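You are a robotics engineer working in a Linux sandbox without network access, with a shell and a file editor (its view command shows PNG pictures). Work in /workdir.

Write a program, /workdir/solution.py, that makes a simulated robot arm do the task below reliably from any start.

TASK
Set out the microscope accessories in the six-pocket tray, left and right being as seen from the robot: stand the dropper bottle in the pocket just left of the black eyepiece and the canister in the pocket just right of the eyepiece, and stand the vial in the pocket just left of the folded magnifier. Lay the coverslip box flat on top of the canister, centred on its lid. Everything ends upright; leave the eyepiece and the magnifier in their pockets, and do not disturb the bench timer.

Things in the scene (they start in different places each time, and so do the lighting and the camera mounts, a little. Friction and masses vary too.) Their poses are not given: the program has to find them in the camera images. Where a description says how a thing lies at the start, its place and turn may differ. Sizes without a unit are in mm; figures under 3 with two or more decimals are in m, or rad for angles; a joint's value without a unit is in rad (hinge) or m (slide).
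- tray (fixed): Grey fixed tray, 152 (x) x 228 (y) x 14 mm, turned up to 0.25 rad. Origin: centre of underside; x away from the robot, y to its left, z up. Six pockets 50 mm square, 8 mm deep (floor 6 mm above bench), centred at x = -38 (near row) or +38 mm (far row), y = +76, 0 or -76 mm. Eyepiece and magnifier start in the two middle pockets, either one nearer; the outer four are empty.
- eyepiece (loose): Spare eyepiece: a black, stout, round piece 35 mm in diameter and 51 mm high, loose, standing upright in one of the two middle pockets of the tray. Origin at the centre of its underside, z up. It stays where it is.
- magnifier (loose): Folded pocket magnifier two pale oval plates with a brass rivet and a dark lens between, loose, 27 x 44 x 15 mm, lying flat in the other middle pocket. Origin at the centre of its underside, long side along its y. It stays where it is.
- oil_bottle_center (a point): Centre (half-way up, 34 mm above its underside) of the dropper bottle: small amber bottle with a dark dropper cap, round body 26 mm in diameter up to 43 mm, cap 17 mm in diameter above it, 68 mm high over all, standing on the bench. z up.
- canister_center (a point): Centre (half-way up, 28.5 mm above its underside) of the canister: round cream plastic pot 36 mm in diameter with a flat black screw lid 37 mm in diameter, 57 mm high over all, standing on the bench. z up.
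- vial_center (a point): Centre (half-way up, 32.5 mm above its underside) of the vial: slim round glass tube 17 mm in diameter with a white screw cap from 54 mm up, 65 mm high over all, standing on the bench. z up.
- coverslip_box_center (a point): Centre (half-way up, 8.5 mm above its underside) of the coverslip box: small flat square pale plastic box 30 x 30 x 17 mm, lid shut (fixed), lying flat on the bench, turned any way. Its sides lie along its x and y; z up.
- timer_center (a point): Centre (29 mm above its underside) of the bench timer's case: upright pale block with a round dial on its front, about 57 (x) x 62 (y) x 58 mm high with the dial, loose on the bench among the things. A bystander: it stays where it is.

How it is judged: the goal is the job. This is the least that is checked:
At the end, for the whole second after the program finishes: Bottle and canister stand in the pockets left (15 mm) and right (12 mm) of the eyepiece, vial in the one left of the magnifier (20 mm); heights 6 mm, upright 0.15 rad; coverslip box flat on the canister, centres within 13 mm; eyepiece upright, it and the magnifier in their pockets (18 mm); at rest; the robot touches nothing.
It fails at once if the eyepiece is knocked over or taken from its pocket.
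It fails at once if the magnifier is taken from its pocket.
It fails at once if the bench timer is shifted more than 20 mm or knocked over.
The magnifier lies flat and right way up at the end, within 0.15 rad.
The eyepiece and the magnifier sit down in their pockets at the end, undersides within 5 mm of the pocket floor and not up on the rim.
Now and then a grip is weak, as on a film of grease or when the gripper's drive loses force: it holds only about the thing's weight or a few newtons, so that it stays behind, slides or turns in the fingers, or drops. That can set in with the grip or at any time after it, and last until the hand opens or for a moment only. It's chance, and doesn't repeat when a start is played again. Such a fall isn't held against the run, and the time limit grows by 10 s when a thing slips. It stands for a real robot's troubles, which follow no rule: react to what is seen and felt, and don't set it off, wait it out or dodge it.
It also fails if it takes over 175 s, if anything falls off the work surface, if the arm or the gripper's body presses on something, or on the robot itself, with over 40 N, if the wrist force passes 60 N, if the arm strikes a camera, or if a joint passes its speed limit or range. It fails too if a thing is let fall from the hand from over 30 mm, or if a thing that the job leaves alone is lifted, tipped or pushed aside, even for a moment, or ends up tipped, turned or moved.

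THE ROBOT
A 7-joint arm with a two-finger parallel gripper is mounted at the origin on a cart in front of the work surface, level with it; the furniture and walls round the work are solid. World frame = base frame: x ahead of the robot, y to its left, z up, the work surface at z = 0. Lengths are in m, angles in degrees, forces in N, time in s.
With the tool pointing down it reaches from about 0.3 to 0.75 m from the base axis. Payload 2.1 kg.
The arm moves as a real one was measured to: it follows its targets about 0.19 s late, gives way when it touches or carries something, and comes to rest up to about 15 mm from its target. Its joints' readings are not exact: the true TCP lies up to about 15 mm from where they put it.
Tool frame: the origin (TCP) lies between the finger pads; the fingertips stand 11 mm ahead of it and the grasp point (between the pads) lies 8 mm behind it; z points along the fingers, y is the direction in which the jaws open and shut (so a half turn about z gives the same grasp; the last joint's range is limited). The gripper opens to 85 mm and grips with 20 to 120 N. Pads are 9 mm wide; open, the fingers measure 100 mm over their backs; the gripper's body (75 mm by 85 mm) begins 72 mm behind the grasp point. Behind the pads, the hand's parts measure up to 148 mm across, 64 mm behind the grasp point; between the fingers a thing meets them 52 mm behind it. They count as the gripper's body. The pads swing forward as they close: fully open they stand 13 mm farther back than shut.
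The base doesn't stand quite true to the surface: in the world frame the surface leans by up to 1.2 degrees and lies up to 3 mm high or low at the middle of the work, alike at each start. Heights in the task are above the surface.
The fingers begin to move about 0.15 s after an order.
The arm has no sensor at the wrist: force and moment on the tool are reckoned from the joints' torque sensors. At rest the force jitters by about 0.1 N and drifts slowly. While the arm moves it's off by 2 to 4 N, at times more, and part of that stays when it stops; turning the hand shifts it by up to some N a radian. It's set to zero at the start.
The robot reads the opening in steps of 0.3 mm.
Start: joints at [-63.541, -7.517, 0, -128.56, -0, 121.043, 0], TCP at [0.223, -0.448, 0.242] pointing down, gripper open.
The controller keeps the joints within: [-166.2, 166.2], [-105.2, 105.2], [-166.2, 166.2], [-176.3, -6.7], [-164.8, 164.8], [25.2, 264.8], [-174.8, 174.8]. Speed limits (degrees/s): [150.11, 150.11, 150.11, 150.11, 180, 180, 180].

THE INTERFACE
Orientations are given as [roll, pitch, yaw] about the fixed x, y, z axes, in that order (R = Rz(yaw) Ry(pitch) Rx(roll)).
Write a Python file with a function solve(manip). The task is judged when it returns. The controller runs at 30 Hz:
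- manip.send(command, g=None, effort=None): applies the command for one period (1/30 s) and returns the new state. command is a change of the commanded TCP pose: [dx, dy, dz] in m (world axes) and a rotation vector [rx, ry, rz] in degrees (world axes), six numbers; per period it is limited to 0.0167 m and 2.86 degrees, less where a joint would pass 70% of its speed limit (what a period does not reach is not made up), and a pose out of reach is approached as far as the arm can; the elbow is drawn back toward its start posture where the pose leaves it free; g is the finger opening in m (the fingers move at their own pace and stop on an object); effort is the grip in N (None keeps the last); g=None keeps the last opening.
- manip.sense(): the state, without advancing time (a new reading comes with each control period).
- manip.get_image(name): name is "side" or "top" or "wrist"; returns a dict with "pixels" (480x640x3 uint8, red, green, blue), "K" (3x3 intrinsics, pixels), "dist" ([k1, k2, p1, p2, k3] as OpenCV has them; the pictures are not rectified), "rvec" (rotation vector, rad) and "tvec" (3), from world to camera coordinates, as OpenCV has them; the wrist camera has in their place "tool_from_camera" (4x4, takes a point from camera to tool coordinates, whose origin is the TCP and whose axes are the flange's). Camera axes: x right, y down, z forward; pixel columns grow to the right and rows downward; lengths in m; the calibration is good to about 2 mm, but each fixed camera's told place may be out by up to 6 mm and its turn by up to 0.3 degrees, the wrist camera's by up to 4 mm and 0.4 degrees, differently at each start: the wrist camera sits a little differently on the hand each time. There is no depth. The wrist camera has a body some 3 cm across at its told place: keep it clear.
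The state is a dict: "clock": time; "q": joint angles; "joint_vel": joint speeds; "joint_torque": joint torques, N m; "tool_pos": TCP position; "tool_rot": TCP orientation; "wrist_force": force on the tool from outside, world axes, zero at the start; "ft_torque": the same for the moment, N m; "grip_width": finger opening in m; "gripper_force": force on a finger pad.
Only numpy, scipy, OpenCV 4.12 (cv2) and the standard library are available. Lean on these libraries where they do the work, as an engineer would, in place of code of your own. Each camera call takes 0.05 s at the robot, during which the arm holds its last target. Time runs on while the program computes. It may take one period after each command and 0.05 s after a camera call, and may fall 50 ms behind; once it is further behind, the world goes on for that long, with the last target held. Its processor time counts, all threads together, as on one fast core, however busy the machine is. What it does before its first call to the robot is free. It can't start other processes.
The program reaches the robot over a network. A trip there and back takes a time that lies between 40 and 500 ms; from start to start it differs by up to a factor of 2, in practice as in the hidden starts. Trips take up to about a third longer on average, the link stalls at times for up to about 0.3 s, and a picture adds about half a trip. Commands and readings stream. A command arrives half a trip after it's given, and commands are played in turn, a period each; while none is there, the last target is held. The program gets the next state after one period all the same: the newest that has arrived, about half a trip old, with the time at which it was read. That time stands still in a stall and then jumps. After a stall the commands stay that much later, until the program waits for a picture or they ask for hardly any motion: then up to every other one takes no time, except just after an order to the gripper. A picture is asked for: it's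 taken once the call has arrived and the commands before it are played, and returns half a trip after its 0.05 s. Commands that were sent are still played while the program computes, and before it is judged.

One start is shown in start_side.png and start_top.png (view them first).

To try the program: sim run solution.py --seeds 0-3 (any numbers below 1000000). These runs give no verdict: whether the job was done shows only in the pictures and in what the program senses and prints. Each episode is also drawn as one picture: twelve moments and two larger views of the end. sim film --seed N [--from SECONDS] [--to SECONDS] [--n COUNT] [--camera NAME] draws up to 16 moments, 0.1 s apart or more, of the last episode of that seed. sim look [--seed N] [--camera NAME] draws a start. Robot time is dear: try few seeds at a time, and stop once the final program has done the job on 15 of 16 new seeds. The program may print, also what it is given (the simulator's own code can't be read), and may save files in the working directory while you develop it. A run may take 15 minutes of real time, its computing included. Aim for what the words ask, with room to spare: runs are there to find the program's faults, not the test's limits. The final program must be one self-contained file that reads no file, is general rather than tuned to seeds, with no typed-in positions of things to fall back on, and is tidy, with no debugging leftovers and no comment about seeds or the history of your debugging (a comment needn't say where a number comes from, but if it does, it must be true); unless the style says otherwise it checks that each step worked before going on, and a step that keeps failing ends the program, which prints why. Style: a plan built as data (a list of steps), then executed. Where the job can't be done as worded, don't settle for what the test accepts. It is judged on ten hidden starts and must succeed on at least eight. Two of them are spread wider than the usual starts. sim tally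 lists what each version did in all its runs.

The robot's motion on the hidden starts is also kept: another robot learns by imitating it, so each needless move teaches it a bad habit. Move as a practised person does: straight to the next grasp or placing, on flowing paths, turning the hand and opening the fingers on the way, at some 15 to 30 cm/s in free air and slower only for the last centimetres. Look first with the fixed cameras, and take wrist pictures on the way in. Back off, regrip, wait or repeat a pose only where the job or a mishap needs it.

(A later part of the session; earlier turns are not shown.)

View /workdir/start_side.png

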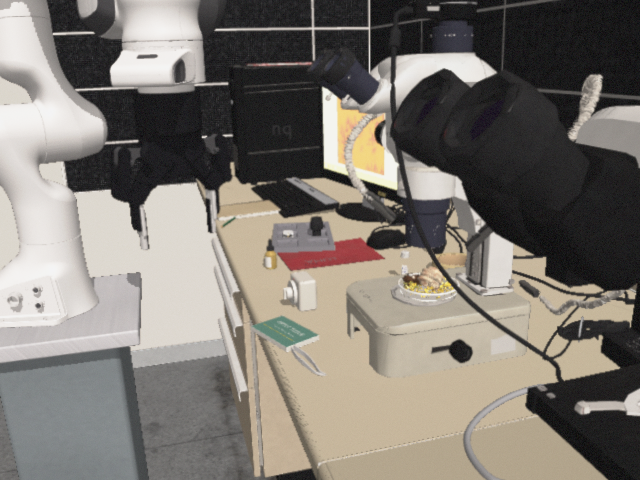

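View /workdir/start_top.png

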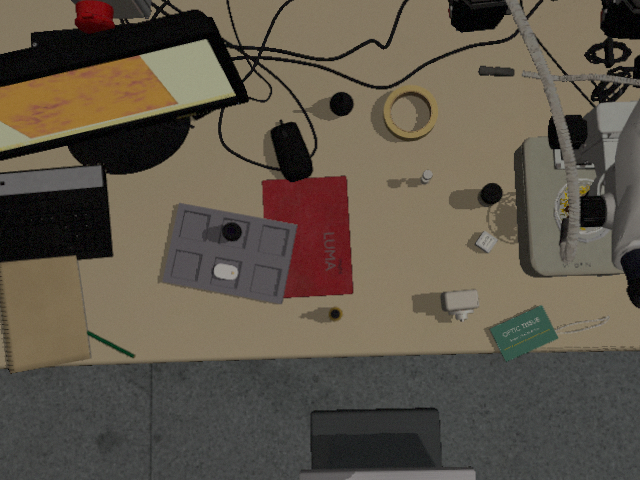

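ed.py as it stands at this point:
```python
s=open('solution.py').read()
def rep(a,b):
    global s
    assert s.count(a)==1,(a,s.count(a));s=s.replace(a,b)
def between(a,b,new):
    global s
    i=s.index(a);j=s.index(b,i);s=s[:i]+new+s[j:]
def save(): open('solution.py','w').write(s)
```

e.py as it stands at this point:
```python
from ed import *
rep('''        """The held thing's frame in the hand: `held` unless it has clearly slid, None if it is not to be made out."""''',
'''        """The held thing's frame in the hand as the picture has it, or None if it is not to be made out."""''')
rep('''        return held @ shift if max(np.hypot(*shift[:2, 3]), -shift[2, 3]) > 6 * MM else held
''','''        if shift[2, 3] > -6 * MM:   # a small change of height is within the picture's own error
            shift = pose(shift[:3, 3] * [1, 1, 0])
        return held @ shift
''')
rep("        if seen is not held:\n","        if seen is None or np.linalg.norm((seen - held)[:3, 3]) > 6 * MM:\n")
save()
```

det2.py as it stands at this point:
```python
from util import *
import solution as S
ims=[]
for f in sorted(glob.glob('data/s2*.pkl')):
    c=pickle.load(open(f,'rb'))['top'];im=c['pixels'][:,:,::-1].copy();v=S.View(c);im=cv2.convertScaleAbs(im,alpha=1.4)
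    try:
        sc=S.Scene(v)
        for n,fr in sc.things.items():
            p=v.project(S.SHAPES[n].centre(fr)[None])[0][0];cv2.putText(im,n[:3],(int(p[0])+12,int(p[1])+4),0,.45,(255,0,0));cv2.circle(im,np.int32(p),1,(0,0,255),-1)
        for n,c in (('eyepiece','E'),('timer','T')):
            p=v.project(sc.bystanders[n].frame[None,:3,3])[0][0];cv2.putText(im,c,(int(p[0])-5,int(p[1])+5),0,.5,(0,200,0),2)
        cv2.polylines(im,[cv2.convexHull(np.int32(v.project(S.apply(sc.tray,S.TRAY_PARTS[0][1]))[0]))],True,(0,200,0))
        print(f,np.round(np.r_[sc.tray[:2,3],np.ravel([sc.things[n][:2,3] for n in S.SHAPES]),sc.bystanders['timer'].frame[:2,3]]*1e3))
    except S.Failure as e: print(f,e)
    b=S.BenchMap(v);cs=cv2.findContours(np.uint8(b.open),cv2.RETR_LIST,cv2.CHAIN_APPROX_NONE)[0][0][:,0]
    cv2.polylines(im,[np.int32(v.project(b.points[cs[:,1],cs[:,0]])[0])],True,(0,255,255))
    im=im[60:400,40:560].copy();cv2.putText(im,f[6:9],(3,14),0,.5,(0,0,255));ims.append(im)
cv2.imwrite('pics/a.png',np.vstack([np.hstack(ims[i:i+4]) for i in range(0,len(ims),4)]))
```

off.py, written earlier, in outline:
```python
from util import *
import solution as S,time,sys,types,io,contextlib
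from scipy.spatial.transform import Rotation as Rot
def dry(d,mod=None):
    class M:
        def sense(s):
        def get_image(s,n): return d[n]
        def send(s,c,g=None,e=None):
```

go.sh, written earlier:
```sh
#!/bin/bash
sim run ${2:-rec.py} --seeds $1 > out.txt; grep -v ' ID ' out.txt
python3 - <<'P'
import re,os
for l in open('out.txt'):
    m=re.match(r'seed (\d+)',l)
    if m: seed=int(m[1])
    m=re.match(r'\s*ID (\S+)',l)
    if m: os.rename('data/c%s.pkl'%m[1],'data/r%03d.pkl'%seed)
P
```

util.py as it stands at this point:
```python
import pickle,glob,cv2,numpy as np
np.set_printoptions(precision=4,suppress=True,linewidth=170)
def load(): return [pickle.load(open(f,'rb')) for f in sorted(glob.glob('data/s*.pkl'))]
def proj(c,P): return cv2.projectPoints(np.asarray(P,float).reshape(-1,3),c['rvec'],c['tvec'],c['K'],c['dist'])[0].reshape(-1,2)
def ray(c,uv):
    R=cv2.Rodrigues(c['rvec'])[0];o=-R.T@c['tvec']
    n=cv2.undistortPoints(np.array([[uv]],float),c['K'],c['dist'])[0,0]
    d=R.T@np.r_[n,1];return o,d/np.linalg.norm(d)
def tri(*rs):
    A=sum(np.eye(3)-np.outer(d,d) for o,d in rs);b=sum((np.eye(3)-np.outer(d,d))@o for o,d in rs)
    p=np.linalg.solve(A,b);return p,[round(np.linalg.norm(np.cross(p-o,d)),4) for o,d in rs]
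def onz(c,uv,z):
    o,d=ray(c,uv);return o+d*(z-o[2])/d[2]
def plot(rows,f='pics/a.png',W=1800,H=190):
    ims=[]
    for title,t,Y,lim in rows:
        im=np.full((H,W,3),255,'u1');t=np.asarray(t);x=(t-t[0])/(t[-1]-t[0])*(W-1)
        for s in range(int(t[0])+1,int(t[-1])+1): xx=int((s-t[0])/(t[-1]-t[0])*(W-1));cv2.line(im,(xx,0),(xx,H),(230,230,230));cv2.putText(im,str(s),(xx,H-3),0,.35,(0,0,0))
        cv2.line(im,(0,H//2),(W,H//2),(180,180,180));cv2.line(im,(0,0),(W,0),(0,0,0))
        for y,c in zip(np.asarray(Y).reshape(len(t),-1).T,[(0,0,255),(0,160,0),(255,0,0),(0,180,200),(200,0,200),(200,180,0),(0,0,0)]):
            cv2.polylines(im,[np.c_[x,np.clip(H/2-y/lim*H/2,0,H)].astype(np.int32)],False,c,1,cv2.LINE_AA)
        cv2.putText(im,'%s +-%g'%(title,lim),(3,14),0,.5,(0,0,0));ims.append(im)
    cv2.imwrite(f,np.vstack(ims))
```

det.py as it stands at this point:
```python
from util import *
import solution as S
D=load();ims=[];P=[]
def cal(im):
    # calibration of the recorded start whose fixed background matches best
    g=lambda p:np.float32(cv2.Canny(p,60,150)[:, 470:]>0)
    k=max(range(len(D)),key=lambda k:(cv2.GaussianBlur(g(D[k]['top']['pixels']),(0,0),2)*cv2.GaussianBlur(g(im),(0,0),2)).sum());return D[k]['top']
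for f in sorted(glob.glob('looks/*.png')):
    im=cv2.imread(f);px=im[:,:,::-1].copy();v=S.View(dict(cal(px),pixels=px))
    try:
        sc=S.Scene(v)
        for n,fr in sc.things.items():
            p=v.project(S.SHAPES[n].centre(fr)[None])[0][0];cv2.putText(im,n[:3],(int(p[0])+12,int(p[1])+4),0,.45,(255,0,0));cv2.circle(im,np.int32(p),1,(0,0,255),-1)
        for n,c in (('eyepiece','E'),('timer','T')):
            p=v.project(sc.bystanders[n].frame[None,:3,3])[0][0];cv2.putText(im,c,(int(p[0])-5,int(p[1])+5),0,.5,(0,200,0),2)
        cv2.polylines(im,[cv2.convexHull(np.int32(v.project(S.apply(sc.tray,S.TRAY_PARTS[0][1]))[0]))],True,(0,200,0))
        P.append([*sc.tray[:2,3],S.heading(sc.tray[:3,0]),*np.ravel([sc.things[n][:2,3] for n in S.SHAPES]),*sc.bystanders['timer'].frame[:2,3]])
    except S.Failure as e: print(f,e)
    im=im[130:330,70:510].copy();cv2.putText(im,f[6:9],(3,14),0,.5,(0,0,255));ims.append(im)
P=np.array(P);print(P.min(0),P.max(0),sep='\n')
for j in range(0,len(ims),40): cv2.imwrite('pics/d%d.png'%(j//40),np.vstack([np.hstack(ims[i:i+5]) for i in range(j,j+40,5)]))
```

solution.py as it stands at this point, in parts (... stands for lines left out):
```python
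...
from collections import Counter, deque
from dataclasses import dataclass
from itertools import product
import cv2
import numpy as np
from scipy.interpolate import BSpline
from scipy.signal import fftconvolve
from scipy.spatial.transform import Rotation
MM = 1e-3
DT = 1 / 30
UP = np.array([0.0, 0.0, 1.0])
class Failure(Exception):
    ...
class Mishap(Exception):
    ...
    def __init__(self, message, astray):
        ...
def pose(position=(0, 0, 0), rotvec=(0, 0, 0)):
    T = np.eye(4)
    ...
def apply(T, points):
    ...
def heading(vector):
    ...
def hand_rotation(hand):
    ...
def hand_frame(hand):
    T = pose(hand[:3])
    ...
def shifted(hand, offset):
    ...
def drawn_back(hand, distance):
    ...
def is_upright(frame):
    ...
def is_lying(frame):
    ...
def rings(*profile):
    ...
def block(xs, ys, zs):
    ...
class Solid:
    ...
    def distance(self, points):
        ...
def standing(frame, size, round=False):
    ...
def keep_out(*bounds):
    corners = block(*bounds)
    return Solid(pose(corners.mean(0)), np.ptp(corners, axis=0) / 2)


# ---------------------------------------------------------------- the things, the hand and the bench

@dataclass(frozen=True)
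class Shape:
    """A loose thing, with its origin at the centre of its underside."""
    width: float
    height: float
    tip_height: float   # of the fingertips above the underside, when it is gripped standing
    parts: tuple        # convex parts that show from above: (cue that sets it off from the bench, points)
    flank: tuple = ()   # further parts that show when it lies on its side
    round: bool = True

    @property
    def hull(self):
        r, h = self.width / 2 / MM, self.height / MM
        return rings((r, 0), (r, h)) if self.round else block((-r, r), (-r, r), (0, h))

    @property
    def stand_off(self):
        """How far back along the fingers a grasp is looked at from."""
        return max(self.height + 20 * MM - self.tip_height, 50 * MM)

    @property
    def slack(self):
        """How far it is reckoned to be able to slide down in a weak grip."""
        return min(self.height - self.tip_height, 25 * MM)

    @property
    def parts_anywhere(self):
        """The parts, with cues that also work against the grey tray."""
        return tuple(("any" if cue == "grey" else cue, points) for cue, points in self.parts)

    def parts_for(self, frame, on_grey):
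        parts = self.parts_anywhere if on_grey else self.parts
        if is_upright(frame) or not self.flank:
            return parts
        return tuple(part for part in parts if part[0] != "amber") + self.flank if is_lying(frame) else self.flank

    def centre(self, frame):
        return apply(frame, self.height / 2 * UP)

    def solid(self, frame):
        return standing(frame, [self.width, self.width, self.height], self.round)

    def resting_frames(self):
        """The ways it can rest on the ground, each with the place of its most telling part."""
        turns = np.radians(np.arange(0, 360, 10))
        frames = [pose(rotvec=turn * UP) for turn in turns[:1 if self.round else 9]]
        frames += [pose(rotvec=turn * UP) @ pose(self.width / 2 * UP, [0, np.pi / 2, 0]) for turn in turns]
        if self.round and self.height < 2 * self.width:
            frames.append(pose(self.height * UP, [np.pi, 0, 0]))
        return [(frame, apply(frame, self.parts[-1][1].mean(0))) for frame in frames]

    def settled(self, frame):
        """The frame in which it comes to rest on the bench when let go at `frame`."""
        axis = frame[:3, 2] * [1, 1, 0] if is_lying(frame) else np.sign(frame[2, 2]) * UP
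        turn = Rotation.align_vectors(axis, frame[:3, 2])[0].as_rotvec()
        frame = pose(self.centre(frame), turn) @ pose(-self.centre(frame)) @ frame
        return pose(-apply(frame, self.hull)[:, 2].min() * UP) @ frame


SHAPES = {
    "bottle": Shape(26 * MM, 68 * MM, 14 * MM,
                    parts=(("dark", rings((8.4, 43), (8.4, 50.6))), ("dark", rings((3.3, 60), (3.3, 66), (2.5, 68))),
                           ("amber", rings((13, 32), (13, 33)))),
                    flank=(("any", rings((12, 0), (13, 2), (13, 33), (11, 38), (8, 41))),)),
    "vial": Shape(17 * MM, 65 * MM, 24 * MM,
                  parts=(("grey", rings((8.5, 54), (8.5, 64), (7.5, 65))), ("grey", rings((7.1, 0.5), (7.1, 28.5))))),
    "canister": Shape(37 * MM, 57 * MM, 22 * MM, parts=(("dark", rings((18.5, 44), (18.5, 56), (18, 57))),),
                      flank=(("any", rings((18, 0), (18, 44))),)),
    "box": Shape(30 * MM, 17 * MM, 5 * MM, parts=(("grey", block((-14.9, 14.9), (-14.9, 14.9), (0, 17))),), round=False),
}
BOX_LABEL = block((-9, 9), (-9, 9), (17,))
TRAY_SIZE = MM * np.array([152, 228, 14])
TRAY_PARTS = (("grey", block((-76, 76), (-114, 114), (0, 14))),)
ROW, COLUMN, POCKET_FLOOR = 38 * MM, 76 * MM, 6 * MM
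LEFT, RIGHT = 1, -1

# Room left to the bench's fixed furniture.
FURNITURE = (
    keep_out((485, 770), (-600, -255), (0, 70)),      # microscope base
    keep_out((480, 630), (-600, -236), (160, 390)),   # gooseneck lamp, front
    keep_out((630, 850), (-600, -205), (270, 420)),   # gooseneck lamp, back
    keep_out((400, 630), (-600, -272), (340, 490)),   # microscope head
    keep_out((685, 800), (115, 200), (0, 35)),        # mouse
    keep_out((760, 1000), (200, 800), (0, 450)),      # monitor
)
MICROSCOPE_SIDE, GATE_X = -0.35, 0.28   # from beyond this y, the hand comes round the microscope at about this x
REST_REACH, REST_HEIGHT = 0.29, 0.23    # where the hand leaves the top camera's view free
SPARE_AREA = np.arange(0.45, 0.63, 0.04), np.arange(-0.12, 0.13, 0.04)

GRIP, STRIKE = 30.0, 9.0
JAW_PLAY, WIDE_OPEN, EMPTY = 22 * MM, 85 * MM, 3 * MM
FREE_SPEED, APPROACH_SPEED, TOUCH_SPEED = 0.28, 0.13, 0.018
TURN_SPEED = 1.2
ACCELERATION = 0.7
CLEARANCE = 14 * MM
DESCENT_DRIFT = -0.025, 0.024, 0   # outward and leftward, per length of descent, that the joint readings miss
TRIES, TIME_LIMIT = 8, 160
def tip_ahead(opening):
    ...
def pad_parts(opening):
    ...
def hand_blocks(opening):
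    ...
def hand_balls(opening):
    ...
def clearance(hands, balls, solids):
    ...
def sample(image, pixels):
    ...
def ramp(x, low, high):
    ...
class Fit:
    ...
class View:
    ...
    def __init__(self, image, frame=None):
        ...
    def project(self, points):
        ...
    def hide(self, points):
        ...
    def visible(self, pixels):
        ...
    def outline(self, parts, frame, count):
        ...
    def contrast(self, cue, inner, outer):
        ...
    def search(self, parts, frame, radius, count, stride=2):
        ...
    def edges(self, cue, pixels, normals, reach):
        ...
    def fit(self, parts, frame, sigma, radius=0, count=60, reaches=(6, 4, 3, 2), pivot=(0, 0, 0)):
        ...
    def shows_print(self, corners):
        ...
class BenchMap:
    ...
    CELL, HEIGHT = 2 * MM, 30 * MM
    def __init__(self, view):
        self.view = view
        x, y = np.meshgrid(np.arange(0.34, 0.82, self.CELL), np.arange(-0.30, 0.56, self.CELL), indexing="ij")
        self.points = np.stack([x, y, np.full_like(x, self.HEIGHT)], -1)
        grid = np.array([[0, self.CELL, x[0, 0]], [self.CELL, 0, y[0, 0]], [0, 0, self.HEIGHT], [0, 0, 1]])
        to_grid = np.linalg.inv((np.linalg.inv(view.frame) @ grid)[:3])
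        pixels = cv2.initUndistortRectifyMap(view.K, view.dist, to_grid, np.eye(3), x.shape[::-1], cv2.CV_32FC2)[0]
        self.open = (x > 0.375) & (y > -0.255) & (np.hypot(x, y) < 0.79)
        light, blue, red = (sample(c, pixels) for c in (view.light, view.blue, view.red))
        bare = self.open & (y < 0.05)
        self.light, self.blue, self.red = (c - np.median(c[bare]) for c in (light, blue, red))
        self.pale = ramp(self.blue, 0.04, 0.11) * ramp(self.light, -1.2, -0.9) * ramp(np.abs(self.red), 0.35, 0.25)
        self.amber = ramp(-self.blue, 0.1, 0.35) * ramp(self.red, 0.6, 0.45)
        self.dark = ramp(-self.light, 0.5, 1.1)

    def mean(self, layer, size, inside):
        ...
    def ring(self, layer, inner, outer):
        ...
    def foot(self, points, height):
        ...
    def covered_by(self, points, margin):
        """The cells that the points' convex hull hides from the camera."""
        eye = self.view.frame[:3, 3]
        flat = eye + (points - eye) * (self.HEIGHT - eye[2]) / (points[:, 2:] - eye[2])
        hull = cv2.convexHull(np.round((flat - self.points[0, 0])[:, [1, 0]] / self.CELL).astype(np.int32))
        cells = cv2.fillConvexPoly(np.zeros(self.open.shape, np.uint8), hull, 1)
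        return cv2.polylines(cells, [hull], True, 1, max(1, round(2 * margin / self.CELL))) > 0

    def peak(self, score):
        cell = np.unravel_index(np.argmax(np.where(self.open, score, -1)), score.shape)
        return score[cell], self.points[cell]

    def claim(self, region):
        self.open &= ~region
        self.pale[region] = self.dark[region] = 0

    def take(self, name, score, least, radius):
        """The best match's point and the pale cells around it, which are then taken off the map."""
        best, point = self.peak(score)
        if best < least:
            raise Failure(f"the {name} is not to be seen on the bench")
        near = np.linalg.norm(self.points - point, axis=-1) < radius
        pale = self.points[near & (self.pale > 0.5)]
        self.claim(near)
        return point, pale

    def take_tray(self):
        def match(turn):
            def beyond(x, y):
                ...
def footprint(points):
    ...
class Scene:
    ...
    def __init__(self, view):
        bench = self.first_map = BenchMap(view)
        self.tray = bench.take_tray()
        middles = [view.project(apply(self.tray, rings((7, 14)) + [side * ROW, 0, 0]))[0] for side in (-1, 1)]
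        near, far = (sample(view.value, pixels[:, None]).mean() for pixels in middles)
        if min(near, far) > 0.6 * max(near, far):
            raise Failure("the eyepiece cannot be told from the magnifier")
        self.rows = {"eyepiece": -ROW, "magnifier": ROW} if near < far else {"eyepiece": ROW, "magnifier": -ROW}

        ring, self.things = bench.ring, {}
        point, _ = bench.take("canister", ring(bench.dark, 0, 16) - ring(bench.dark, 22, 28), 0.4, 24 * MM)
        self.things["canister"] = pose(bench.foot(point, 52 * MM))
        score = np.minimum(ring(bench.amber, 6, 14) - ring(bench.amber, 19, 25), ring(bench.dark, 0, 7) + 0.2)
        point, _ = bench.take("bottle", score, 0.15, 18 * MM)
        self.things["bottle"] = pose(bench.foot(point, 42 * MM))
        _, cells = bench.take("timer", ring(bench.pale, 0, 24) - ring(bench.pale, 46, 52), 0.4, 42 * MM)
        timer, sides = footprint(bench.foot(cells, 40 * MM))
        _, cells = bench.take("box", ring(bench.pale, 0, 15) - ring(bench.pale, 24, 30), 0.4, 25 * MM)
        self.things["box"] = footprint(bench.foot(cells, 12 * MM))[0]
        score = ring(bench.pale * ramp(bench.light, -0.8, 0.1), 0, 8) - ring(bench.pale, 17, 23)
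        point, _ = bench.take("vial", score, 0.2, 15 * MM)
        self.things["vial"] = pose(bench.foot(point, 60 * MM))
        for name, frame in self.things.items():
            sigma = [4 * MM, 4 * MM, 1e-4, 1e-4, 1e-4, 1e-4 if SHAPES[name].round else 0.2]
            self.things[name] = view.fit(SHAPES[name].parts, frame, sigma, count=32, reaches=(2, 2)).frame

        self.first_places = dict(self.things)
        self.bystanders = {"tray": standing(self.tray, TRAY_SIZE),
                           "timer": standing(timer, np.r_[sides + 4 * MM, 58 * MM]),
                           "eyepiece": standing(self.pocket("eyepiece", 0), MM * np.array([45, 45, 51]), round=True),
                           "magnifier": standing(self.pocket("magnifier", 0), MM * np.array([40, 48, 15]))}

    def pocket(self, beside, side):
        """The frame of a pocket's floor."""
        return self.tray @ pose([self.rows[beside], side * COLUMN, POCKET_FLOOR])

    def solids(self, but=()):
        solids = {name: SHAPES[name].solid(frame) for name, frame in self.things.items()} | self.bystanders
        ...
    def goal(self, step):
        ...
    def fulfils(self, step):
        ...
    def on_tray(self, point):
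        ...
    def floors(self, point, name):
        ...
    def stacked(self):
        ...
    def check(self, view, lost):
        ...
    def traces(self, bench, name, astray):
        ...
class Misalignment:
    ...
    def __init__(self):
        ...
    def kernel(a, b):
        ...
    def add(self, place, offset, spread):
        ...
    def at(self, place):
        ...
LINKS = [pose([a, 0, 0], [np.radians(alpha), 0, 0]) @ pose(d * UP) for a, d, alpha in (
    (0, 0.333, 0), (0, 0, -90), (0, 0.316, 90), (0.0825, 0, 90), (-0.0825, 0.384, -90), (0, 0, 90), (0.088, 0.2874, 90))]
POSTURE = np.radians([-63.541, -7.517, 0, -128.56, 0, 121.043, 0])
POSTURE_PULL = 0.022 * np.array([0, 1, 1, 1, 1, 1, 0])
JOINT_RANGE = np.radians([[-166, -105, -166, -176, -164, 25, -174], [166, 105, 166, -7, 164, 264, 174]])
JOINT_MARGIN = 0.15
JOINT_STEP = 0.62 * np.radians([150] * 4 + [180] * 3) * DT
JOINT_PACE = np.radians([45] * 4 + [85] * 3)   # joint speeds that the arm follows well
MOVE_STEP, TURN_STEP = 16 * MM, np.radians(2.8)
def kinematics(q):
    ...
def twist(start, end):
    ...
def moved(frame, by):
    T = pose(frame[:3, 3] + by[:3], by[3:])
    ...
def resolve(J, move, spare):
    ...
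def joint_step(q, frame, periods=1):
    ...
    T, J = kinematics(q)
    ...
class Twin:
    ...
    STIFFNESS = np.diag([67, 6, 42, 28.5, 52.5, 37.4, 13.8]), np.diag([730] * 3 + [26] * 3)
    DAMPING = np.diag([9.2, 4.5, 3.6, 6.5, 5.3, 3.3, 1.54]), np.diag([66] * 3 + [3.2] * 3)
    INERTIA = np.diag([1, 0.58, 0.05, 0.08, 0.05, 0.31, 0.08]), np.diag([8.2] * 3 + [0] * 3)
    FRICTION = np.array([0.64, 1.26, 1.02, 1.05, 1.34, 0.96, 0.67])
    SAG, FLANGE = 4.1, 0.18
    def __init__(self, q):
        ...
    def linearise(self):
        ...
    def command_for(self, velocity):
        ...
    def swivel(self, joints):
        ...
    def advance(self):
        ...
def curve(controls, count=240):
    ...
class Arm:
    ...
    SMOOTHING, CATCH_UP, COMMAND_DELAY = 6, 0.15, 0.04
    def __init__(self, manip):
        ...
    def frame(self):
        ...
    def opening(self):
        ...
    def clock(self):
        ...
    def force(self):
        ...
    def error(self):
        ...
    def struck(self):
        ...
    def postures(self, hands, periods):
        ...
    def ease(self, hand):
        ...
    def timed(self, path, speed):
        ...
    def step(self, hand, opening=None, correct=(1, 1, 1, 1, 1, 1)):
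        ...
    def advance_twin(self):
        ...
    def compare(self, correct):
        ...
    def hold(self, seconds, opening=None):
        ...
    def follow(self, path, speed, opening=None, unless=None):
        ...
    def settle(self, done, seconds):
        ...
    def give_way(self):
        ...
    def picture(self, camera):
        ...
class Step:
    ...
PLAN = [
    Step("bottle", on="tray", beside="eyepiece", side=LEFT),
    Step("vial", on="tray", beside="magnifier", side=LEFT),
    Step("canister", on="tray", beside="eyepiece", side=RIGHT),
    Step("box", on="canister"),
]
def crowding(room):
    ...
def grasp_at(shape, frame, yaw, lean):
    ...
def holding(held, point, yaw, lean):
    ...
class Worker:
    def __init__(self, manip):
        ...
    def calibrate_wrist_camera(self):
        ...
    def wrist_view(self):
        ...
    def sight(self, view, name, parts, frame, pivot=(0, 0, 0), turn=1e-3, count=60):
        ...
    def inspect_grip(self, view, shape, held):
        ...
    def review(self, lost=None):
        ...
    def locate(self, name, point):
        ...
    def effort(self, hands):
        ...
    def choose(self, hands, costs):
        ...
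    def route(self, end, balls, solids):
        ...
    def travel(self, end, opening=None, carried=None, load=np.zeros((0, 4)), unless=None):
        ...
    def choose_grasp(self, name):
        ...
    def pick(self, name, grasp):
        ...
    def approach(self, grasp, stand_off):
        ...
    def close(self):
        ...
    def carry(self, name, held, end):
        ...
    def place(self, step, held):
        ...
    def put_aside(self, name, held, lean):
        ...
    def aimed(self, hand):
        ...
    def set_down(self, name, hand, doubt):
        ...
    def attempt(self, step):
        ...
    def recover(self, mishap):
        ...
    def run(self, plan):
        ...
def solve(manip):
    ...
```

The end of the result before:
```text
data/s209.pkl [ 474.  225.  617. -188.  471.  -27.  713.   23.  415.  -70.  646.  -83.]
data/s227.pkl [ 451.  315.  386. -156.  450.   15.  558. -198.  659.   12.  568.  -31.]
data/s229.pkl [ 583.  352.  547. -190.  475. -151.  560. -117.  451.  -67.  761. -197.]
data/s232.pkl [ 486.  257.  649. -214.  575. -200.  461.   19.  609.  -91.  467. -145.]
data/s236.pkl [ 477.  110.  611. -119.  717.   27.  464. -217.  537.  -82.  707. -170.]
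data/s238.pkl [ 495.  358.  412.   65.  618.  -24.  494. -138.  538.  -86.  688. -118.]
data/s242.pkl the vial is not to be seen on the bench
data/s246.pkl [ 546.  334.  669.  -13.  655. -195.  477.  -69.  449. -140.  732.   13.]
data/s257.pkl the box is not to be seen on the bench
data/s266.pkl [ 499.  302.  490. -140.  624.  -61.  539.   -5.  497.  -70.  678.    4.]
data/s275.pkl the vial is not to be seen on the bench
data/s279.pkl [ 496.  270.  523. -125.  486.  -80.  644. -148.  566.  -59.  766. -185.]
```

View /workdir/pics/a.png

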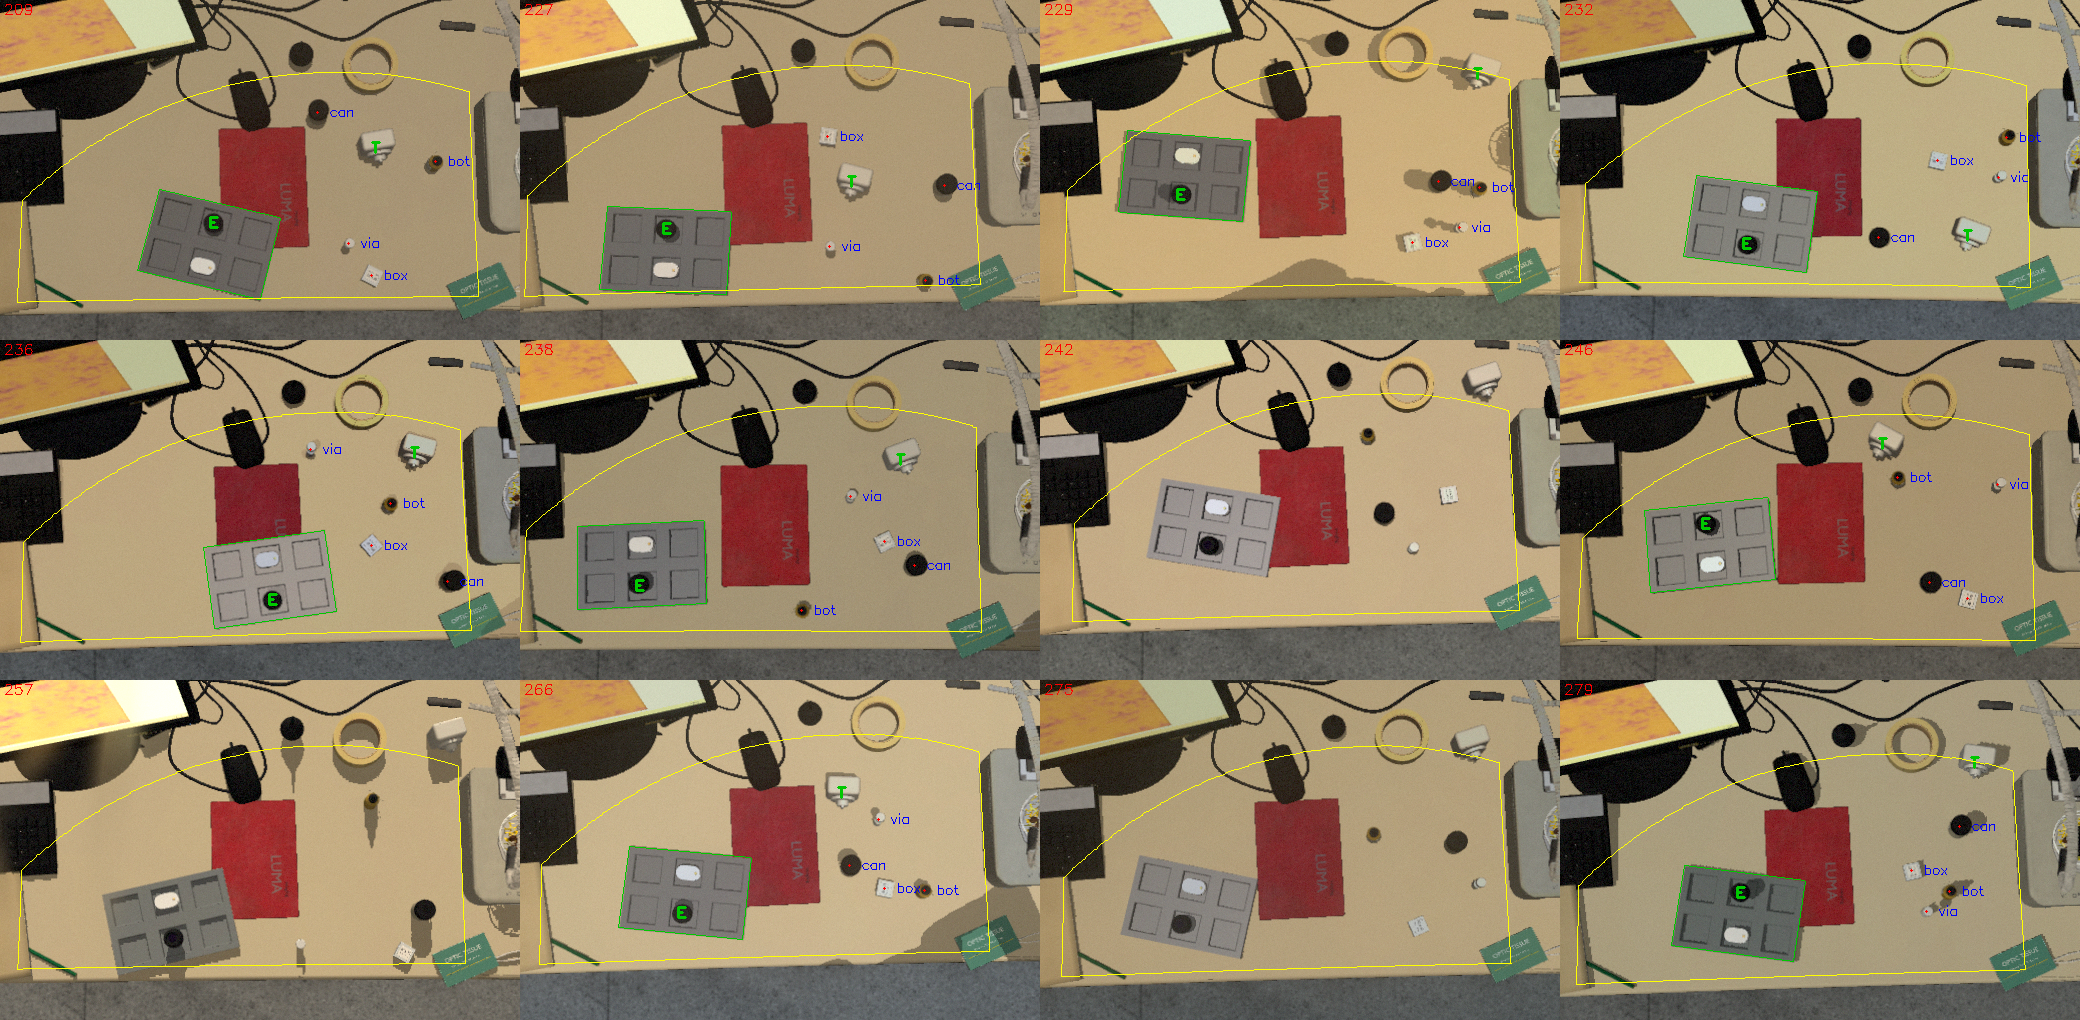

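```bash
cd /workdir && cat > e.py <<'E'
from ed import *
rep("np.arange(0.34, 0.82, self.CELL), np.arange(-0.30, 0.56, self.CELL)","np.arange(0.33, 0.91, self.CELL), np.arange(-0.34, 0.56, self.CELL)")
rep('''        self.open = (x > 0.375) & (y > -0.255) & (np.hypot(x, y) < 0.79)
''','''        self.bench = (x > 0.368) & (x < 0.87) & (y > np.where(x < 0.47, -0.3, -0.255))   # short of edge and microscope
        self.open = self.bench & (np.hypot(x, y) < 0.78)                                 # and within reach
''')
rep('''    def peak(self, score):
        cell = np.unravel_index(np.argmax(np.where(self.open, score, -1)), score.shape)
''','''    def peak(self, score, area=None):
        cell = np.unravel_index(np.argmax(np.where(self.open if area is None else area, score, -1)), score.shape)
''')
rep('''    def take(self, name, score, least, radius):''','''    def take(self, name, score, least, radius, area=None):''')
rep('''        best, point = self.peak(score)
        if best < least:''','''        best, point = self.peak(score, area)
        if best < least:''')
rep('''ring(bench.pale, 46, 52), 0.4, 42 * MM)''','''ring(bench.pale, 46, 52), 0.6, 42 * MM,
                              area=bench.bench & (bench.points[..., 1] < 0.22))''')
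rep("self.bench = (x","self.free = (x");rep("self.open = self.bench &","self.open = self.free &");rep("bench.bench &","bench.free &")
save()
E
python3 e.py; cat > marg.py <<'E'
from util import *
import solution as S,os
D=load();items=[(f[5:9],pickle.load(open(f,'rb'))['top']) for f in sorted(glob.glob('data/s*.pkl'))]
g=lambda p:cv2.GaussianBlur(np.float32(cv2.Canny(p,60,150)[:, 470:]>0),(0,0),2);G=[g(d['top']['pixels']) for d in D]
for f in sorted(glob.glob('looks/*.png')):
    if os.path.exists('data/s%s.pkl'%f[6:9]): continue
    px=cv2.imread(f)[:,:,::-1].copy();x=g(px);items.append((f[6:9],dict(D[int(np.argmax([(a*x).sum() for a in G]))]['top'],pixels=px)))
t0=S.BenchMap.take;R={}
def take(self,name,score,least,radius,area=None):
    b,p=self.peak(score,area);s=np.where(np.linalg.norm(self.points-p,axis=-1)<radius+.005,-1,score);b2,p2=self.peak(s,area)
    R.setdefault(name,[]).append((round(float(b),2),round(float(b2),2),cur,np.round(p[:2]*1e3),np.round(p2[:2]*1e3)));return t0(self,name,score,least,radius,area)
S.BenchMap.take=take
for cur,c in items:
    try: S.Scene(S.View(c))
    except S.Failure as e: print(cur,e)
for n,r in R.items():
    print(n,'lowest');[print('   ',x) for x in sorted(r,key=lambda x:x[0])[:3]];print('  closest');[print('   ',x) for x in sorted(r,key=lambda x:x[0]-x[1])[:4]]
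c=D[0]['top']
E
python3 marg.py; python3 - <<'E'
from util import *
c=pickle.load(open('data/s209.pkl','rb'))['top']
for n,uv,z in (('ring',(409,124),.02),('ringL',(382,124),.02),('puck',(341,114),.03),('edge',(300,369),0)): print(n,onz(c,uv,z))
E
```

```text
201 the tray is not to be seen on the bench
canister lowest
    (0.61, 0.49, '219', array([614.,  12.]), array([588., 512.]))
    (0.65, 0.53, '261', array([ 618., -104.]), array([570., 518.]))
    (0.71, 0.53, '222', array([590., -60.]), array([566., 520.]))
  closest
    (0.61, 0.49, '219', array([614.,  12.]), array([588., 512.]))
    (0.65, 0.53, '261', array([ 618., -104.]), array([570., 518.]))
    (0.71, 0.53, '222', array([590., -60.]), array([566., 520.]))
    (0.76, 0.54, '220', array([606., -42.]), array([572., 506.]))
bottle lowest
    (0.25, 0.16, '212', array([524., -96.]), array([774., -80.]))
    (0.26, 0.2, '217', array([602., -96.]), array([778., -50.]))
    (0.31, 0.17, '206', array([ 570., -112.]), array([770., -60.]))
  closest
    (0.26, 0.2, '217', array([602., -96.]), array([778., -50.]))
    (0.25, 0.16, '212', array([524., -96.]), array([774., -80.]))
    (0.31, 0.17, '206', array([ 570., -112.]), array([770., -60.]))
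    (0.37, 0.17, '231', array([ 642., -104.]), array([758., -48.]))
timer lowest
    (0.96, 0.6, 's015', array([672., -48.]), array([ 622., -114.]))
    (0.99, 0.61, 's004', array([488.,  -8.]), array([ 622., -120.]))
    (0.99, 0.61, 's005', array([ 476., -180.]), array([ 600., -196.]))
  closest
    (0.96, 0.6, 's015', array([672., -48.]), array([ 622., -114.]))
    (1.0, 0.64, '271', array([ 666., -106.]), array([ 482., -206.]))
    (1.0, 0.63, 's002', array([440., -20.]), array([672.,  -6.]))
    (1.0, 0.63, 's009', array([662.,  -4.]), array([ 606., -176.]))
box lowest
    (1.0, 0.55, 's000', array([ 680., -212.]), array([616.,  18.]))
    (1.0, 0.53, 's001', array([446.,   8.]), array([616.,   8.]))
    (1.0, 0.62, 's002', array([672.,  -8.]), array([ 496., -216.]))
  closest
    (1.0, 0.67, 's246', array([ 448., -138.]), array([ 656., -196.]))
    (1.0, 0.67, '205', array([644., -70.]), array([ 698., -192.]))
    (1.0, 0.65, 's014', array([690., -46.]), array([698.,  36.]))
    (1.0, 0.65, 's236', array([534., -80.]), array([720.,  28.]))
vial lowest
    (0.46, 0.24, '234', array([622., -60.]), array([ 408., -276.]))
    (0.5, 0.19, '233', array([418., -76.]), array([ 404., -276.]))
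    (0.78, 0.08, 's236', array([724.,  26.]), array([ 394., -232.]))
  closest
    (0.46, 0.24, '234', array([622., -60.]), array([ 408., -276.]))
    (0.5, 0.19, '233', array([418., -76.]), array([ 404., -276.]))
    (0.83, 0.36, '205', array([ 698., -192.]), array([ 414., -268.]))
    (0.79, 0.28, '219', array([ 624., -206.]), array([ 414., -256.]))
ring [ 0.8064 -0.0739  0.02  ]
ringL [ 0.8073 -0.0236  0.02  ]
puck [0.8248 0.0529 0.03  ]
edge [0.3564 0.1333 0.    ]
```

```bash
cd /workdir && cat > e.py <<'E'
from ed import *
rep('''    keep_out((760, 1000), (200, 800), (0, 450)),      # monitor
''','''    keep_out((760, 1000), (200, 800), (0, 450)),      # monitor
    keep_out((555, 735), (495, 950), (0, 20)),        # keyboard
    keep_out((755, 860), (-125, -22), (0, 25)),       # roll of tape
    keep_out((800, 850), (30, 78), (0, 45)),          # black pot
''')
between('''        self.free = (x''','''        light, blue, red =''','''        clear = np.min([solid.distance(self.points * [1, 1, 0.5]) for solid in FURNITURE], axis=0) > 0
        self.free = clear & (x > BENCH_EDGE + 12 * MM) & (y > -0.3)
        self.open = self.free & (np.hypot(x, y) < REACH)   # where things to pick up are still looked for
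''')
rep("MICROSCOPE_SIDE, GATE_X =","BENCH_EDGE, REACH = 0.356, 0.78\nMICROSCOPE_SIDE, GATE_X =")
between('''        _, cells = bench.take("timer"''','''        _, cells = bench.take("box"''','''        self.bystanders, score = {}, ring(bench.pale, 0, 24) - ring(bench.pale, 46, 52)
        if bench.peak(score, bench.free)[0] > 0.75:   # or else the timer stands far out of the way
            _, cells = bench.take("timer", score, 0.75, 42 * MM, bench.free)
            timer, sides = footprint(bench.foot(cells, 40 * MM))
            self.bystanders["timer"] = standing(timer, np.r_[sides + 4 * MM, 58 * MM])
''')
between('''        self.bystanders = {"tray"''','''    def pocket(self''','''        self.bystanders |= {"tray": standing(self.tray, TRAY_SIZE),
                            "eyepiece": standing(self.pocket("eyepiece", 0), MM * np.array([45, 45, 51]), round=True),
                            "magnifier": standing(self.pocket("magnifier", 0), MM * np.array([40, 48, 15]))}

''')
rep('''ring(bench.dark, 22, 28), 0.4, 24 * MM)''','''ring(bench.dark, 22, 28), 0.3, 24 * MM)''')
rep('''score, 0.15, 18 * MM)''','''score, 0.1, 18 * MM)''')
save()
E
python3 e.py; python3 marg.py; python3 - <<'E'
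from util import *
import solution as S,time
d=load()[0];v=S.View(d['top']);t=time.process_time();S.BenchMap(v);print(time.process_time()-t);t=time.process_time();S.Scene(v);print(time.process_time()-t)
E
```

```text
201 the tray is not to be seen on the bench
canister lowest
    (0.61, 0.3, '219', array([614.,  12.]), array([ 584., -254.]))
    (0.65, 0.24, '261', array([ 618., -104.]), array([ 562., -254.]))
    (0.71, 0.31, '222', array([590., -60.]), array([554., 546.]))
  closest
    (0.83, 0.53, '212', array([448.,  96.]), array([586., 492.]))
    (0.61, 0.3, '219', array([614.,  12.]), array([ 584., -254.]))
    (0.84, 0.51, '255', array([ 668., -166.]), array([670., -42.]))
    (0.9, 0.54, '214', array([ 664., -198.]), array([550., 546.]))
bottle lowest
    (0.25, 0.02, '212', array([524., -96.]), array([578.,  40.]))
    (0.26, 0.01, '217', array([602., -96.]), array([588., 202.]))
    (0.31, 0.11, '206', array([ 570., -112.]), array([778., -22.]))
  closest
    (0.31, 0.11, '206', array([ 570., -112.]), array([778., -22.]))
    (0.37, 0.16, '231', array([ 642., -104.]), array([754., -68.]))
    (0.37, 0.14, '222', array([ 558., -206.]), array([778., -22.]))
    (0.25, 0.02, '212', array([524., -96.]), array([578.,  40.]))
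timer lowest
    (0.96, 0.6, 's015', array([672., -48.]), array([ 620., -114.]))
    (0.99, 0.61, 's004', array([488.,  -8.]), array([ 620., -120.]))
    (0.99, 0.61, 's005', array([ 476., -180.]), array([ 602., -198.]))
  closest
    (1.0, 0.96, '264', array([ 712., -158.]), array([738., 538.]))
    (0.99, 0.88, '219', array([ 524., -116.]), array([736., 538.]))
    (1.0, 0.86, '216', array([670.,  -2.]), array([736., 536.]))
    (1.0, 0.86, '263', array([ 694., -130.]), array([736., 538.]))
box lowest
    (1.0, 0.55, 's000', array([ 680., -212.]), array([614.,  12.]))
    (1.0, 0.53, 's001', array([446.,   8.]), array([616.,   8.]))
    (1.0, 0.62, 's002', array([672.,  -8.]), array([ 496., -216.]))
  closest
    (1.0, 0.67, 's246', array([ 448., -138.]), array([ 656., -196.]))
    (1.0, 0.67, '205', array([644., -70.]), array([ 698., -192.]))
    (1.0, 0.65, 's014', array([690., -46.]), array([698.,  36.]))
    (1.0, 0.65, 's236', array([534., -80.]), array([720.,  28.]))
vial lowest
    (0.46, 0.24, '234', array([622., -60.]), array([ 408., -276.]))
    (0.5, 0.19, '233', array([418., -76.]), array([ 404., -276.]))
    (0.78, 0.08, 's236', array([724.,  26.]), array([ 394., -232.]))
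  closest
    (0.46, 0.24, '234', array([622., -60.]), array([ 408., -276.]))
    (0.5, 0.19, '233', array([418., -76.]), array([ 404., -276.]))
    (0.83, 0.36, '205', array([ 698., -192.]), array([ 414., -268.]))
    (0.79, 0.28, '219', array([ 624., -206.]), array([ 414., -256.]))
0.15583965599999994
0.32799686800000005
```

```bash
cd /workdir && cat > e.py <<'E'
from ed import *
rep("keep_out((555, 735), (495, 950), (0, 20)),  ","keep_out((545, 770), (490, 950), (0, 20)),  ")
rep('''        clear = np.min([solid.distance(self.points * [1, 1, 0.5]) for solid in FURNITURE], axis=0) > 0
        self.free = clear & (x > BENCH_EDGE + 12 * MM) & (y > -0.3)
''','''        self.free = (x > BENCH_EDGE + 12 * MM) & (y > -0.3)
        for solid in FURNITURE:
            low, high = solid.frame[:3, 3] - solid.half, solid.frame[:3, 3] + solid.half
            if low[2] < self.HEIGHT:
                self.free &= (x < low[0]) | (x > high[0]) | (y < low[1]) | (y > high[1])
''')
save()
E
python3 e.py; ./go.sh 201 cap2.py >/dev/null; mv data/r201.pkl data/s201.pkl; python3 marg.py | grep -A2 -E 'not|closest'; python3 det2.py 2>&1 | head -14; python3 - <<'E'
from util import *
import solution as S,time
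d=load()[0];v=S.View(d['top']);t=time.process_time();S.BenchMap(v);print(time.process_time()-t);t=time.process_time();S.Scene(v);print(time.process_time()-t)
E
python3 off.py | tail -13
```

```text
  closest
    (0.61, 0.3, '219', array([614.,  12.]), array([ 584., -254.]))
    (0.84, 0.51, '255', array([ 668., -166.]), array([670., -42.]))
--
  closest
    (0.31, 0.11, '206', array([ 570., -112.]), array([778., -22.]))
    (0.37, 0.16, '231', array([ 642., -104.]), array([754., -68.]))
--
  closest
    (1.0, 0.72, '264', array([ 712., -158.]), array([368., 536.]))
    (1.0, 0.71, '200', array([438.,  12.]), array([ 484., -298.]))
--
  closest
    (1.0, 0.67, 's246', array([ 448., -138.]), array([ 656., -196.]))
    (1.0, 0.67, '205', array([644., -70.]), array([ 698., -192.]))
--
  closest
    (0.46, 0.24, '234', array([622., -60.]), array([ 408., -276.]))
    (0.5, 0.19, '233', array([418., -76.]), array([ 404., -276.]))
data/s201.pkl [ 594.  333.  642.  -29.  434.   52.  583.   -1.  642.   30.  443. -111.]
data/s209.pkl [ 474.  225.  617. -188.  471.  -27.  713.   23.  415.  -70.  646.  -83.]
data/s227.pkl [ 451.  315.  386. -156.  450.   15.  558. -198.  659.   12.  568.  -31.]
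data/s229.pkl [ 583.  352.  547. -190.  475. -151.  560. -117.  451.  -67.  761. -197.]
data/s232.pkl [ 486.  257.  649. -214.  575. -200.  461.   19.  609.  -91.  467. -145.]
data/s236.pkl [ 477.  110.  611. -119.  717.   27.  464. -217.  537.  -82.  707. -170.]
data/s238.pkl [ 495.  358.  412.   65.  618.  -24.  494. -138.  538.  -86.  688. -118.]
data/s242.pkl [ 545.  306.  711.   11.  495.  -65.  556.  -13.  596. -139.  802. -206.]
data/s246.pkl [ 546.  334.  669.  -13.  655. -195.  477.  -69.  449. -140.  732.   13.]
data/s257.pkl [ 461.  290.  679.  -87.  415.   49.  474. -178.  397. -145.  800. -234.]
data/s266.pkl [ 499.  302.  490. -140.  624.  -61.  539.   -5.  497.  -70.  678.    4.]
data/s275.pkl [ 498.  334.  622.  -15.  522. -203.  598. -164.  448.  -93.  782. -202.]
data/s279.pkl [ 496.  270.  523. -125.  486.  -80.  644. -148.  566.  -59.  766. -185.]
Traceback (most recent call last):
0.019388627999999963
0.20397180299999995
16  |  -23   0> -24 c 13 f 12 0.09 |    7   0>   8 c 19 f 39 0.06 |   -0   0> -10 c 13 f 41 0.08 |   10   0>  10 c 14 f 59 0.03 | v 45 53 e 2 T 32.8
17  |  -97 -14> -96 c 43 f 14 0.05 |   -3   0>  -1 c 30 f120 0.08 |    2   0>   1 c 15 f 40 0.05 |  -27   0> -29 c 15 f 73 0.02 | v 44 84 e 2 T 32.4
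18  |  -22   0> -22 c 16 f 16 0.06 |    2   0>   3 c 17 f 83 0.07 |   50  21>  51 c 23 f 16 0.05 |   -9   0>  -9 c 24 f 58 0.03 | v 42 59 e 2 T 33.7
19  |  -99 -14> -92 c 19 f 18 0.05 |  -88   0> -86 c 34 f 24 0.06 |  -32   0> -32 c 18 f 15 0.08 |   11   0>  13 c 18 f 93 0.03 | v 45 78 e 2 T 36.5
20  |  -98 -28> -94 c 18 f 14 0.08 | -109 -14> -98 c 46 f 17 0.08 |    2   0>   8 c 14 f148 0.08 |  -13   0> -12 c 15 f 18 0.03 | v 45 84 e 2 T 35.1
21  |  -71   0> -72 c 36 f 14 0.08 |    2   0>   1 c 31 f 42 0.06 |  -75 -21> -76 c 31 f 22 0.25 |  -50   0> -51 c 39 f 48 0.03 | v 45 85 e 2 T 31.9
22  |    9   0>   9 c 14 f 21 0.08 |   -2   0>  -1 c 14 f 36 0.08 |    4   0>  16 c 14 f 16 0.08 |   25   0>  26 c 14 f 62 0.03 | v 43 42 e 2 T 34.3
23  |    1   0>   2 c 14 f 17 0.08 |   -8   0>  -8 c 15 f 75 0.09 |   -1   0>   1 c 14 f 86 0.09 |  -82  -7> -84 c 14 f 32 0.02 | v 45 39 e 1 T 34.4
24  |   -1   0>  -4 c 11 f 11 0.09 | -107 -21> -91 c 15 f 20 0.06 |   -8   0>  -6 c 13 f 75 0.07 |   74   0>  74 c 13 f 43 0.06 | v 44 82 e 1 T 37.5
25  |   -7   0>  -9 c 17 f 19 0.07 |    7   0>   8 c 18 f113 0.08 |   49   7>  50 c 22 f 18 0.09 |  -30   0> -30 c 22 f 32 0.04 | v 45 51 e 2 T 34.5
26  |  -86   0> -86 c 43 f 13 0.10 |  -66   0> -66 c 14 f 48 0.09 |   -1   0>   7 c 14 f105 0.10 |  -13   0> -13 c 15 f 70 0.03 | v 38 67 e 2 T 32.6
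27  |   -1   0>   1 c 14 f 18 0.07 | -111 -14> -94 c 15 f 15 0.12 |  -95  -7> -94 c 18 f 17 0.06 |  -68   0> -69 c 41 f 62 0.03 | v 44 68 e 2 T 36.6
28  |  -13   0> -18 c 14 f 15 0.06 |   -9   0>  -8 c 15 f 63 0.09 |   37   7>  35 c 25 f 24 0.06 |   10   0>  10 c 25 f 70 0.02 | v 44 57 e 2 T 33.1
```

```bash
cd /workdir && cat > wide.py <<'E'
from off import *
D=load()
def mk(seed):
    def mod(sc):
        r=np.random.default_rng(seed)
        sc.tray=S.pose([r.uniform(.44,.63),r.uniform(.1,.39),0],r.uniform(-.25,.25)*S.UP);T=S.standing(sc.tray,S.TRAY_SIZE);P=[]
        while len(P)<5:
            p=np.array([r.uniform(.385,.74),r.uniform(-.232,.13),0])
            if np.hypot(*p[:2])<.755 and T.distance(p+[0,0,.005])>(.035 if P else .06) and all(np.linalg.norm(p-q)>(.078 if i==0 else .055) for i,q in enumerate(P)): P.append(p)
        sc.things={n:S.pose(p,r.uniform(0,1.57)*S.UP*(n=='box')) for n,p in zip(S.SHAPES,P[1:])}
        sc.bystanders={'timer':S.standing(S.pose(P[0],r.uniform(-.5,.5)*S.UP),[.055,.064,.058]),'tray':T,'eyepiece':S.standing(sc.pocket('eyepiece',0),[.045,.045,.051],True),'magnifier':S.standing(sc.pocket('magnifier',0),[.04,.048,.015])}
        mod.P=np.round(np.array([sc.tray[:2,3]]+[p[:2] for p in P])*1e3).astype(int).tolist()
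    return mod
if __name__=='__main__':
  import re
  for k in range(int(sys.argv[1]),int(sys.argv[2])):
    m=mk(k)
    try:
        o=dry(D[k%16],m);lo=min(int(x) for x in re.findall(r'[cf] *(-?\d+)',o))
        if lo<6 or int(o.split(' e ')[1].split()[0])>4: print(k,o,'\n    ',m.P)
    except Exception as e: print(k,repr(e),m.P)
E
nproc; for i in 0 1 2 3; do OMP_NUM_THREADS=1 python3 wide.py $((i*15)) $((i*15+15)) > w$i.txt & done; wait; cat w?.txt
```

```text
4
3  |   -6   0>  -8 c 16 f 19 0.06 |  -12   0> -10 c 17 f 52 0.06 |    3   0>  -4 c 13 f 97 0.05 |   90   0>  91 c 13 f -3 0.06 | v 44 68 e 2 T 31.3 
     [[456, 169], [592, -198], [539, -59], [425, -90], [593, 35], [724, -129]]
5  |   -9   0>  -9 c 14 f 18 0.08 |  -68  -7> -67 c 15 f 18 0.07 |  -10   0> -15 c 14 f 16 0.05 |   61 -14>  60 c 14 f  2 0.02 | v 44 83 e 2 T 35.7 
     [[593, 334], [486, -212], [521, -84], [401, -214], [740, 4], [731, 93]]
10  |   -7   0>  -5 c 16 f 19 0.09 |   66  21>  67 c 16 f  3 0.09 |   64  21>  98 c 19 f 13 0.06 |   30   0>  28 c 29 f -1 0.03 | v 45 59 e 2 T 34.0 
     [[622, 160], [438, -46], [684, -78], [716, -180], [650, -182], [729, -45]]
12  |    1   0>  -0 c 14 f 13 0.07 |   12   0>  15 c 14 f 19 0.08 |  -99 -28>-100 c 32 f  5 0.05 | -138 -21>-100 c 40 f 26 0.03 | v 44 47 e 2 T 36.5 
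     [[488, 375], [449, -105], [467, 11], [426, 92], [690, -231], [577, -193]]
13  |   -1   0>  -1 c 15 f  7 0.08 |   14   0>  12 c 15 f 30 0.08 |   30   0>  -7 c 14 f 18 0.08 |   47  21>  88 c 14 f-21 0.03 | v 45 53 e 1 T 37.0 
     [[604, 348], [478, -204], [721, -10], [386, 98], [735, -128], [674, -202]]
15  |   -7   0> -12 c 14 f 15 0.08 |    4   0>   4 c 15 f  1 0.07 |   -3   0>   7 c 14 f 33 0.09 |   48  14>  47 c 14 f-22 0.11 | v 46 51 e 2 T 34.6 
     [[572, 337], [401, -25], [508, -67], [731, 51], [685, -31], [719, -225]]
19  |    5   0>   3 c 14 f 14 0.07 |   18   0>  17 c 14 f 17 0.08 |   88   0>  88 c 32 f-11 0.08 |   69   0>  68 c 50 f104 0.03 | v 45 64 e 1 T 34.1 
     [[520, 369], [406, -120], [640, 51], [576, -119], [710, 104], [542, 2]]
26  | -116   0>-108 c 44 f 13 0.08 |  -99   0> -99 c 45 f 17 0.08 |    3   0>   4 c 15 f 42 0.07 |   55 -14>  54 c 15 f-14 0.03 | v 44 76 e 2 T 32.0 
     [[533, 168], [445, -31], [570, -159], [686, -110], [711, 32], [716, 112]]
27  |  -55   0> -54 c 26 f 18 0.08 |   -7   0>  -8 c 26 f 28 0.08 |    5   0>   3 c 14 f 58 0.05 |   81  -7>  83 c 14 f -7 0.03 | v 44 71 e 2 T 30.7 
     [[573, 191], [665, -228], [456, -126], [720, -86], [511, 41], [701, 119]]
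28  |   10   0>  10 c 14 f 13 0.05 |   -3   0>  -2 c 14 f  5 0.05 |   10   0>  -6 c 13 f 16 0.05 |   16   0>  14 c 14 f -5 0.03 | v 45 53 e 1 T 34.0 
     [[602, 357], [396, -214], [502, 85], [723, -39], [664, -113], [675, 64]]
32  |  -91  -7> -92 c 37 f-10 0.08 |    6   0>   8 c 30 f 63 0.09 |  -12   0> -15 c 13 f 16 0.08 |  -53   0> -55 c 13 f100 0.02 | v 46 79 e 2 T 33.5 
     [[470, 266], [500, 17], [730, 118], [623, 68], [548, -117], [578, -14]]
34  |    7   0>   6 c 14 f 14 0.08 |   -4   0>  -4 c 15 f 46 0.08 |   88   0>  85 c 30 f-11 0.08 |   82   0>  80 c 51 f 69 0.03 | v 45 67 e 1 T 34.7 
     [[441, 353], [616, -57], [665, 87], [704, -43], [727, 98], [626, 43]]
45  |    5   0>   0 c 14 f 11 0.07 |   -8   0>  -7 c 15 f 29 0.09 |    6   0>  -8 c 14 f 82 0.06 |  -27   0> -28 c 14 f -6 0.04 | v 45 54 e 1 T 32.7 
     [[549, 253], [673, -47], [662, 56], [596, -84], [551, 62], [402, -212]]
51  |   -7   0>  -9 c 14 f 16 0.05 |   35  21>  44 c 14 f-21 0.07 |   38   7>  40 c 21 f-28 0.23 |    9   0>  10 c 26 f 31 0.03 | v 44 50 e 1 T 32.7 
     [[619, 189], [464, 53], [645, -79], [666, -176], [737, -155], [591, 34]]
55  |    2   0>   3 c 14 f 17 0.05 |   74  28> 107 c 15 f-49 0.07 |   -1   0>   4 c 14 f 14 0.05 |   53  28>  84 c 14 f 10 0.03 | v 47 55 e 1 T 38.8 
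     [[598, 352], [467, -54], [652, 23], [721, -207], [559, -110], [599, -217]]
```

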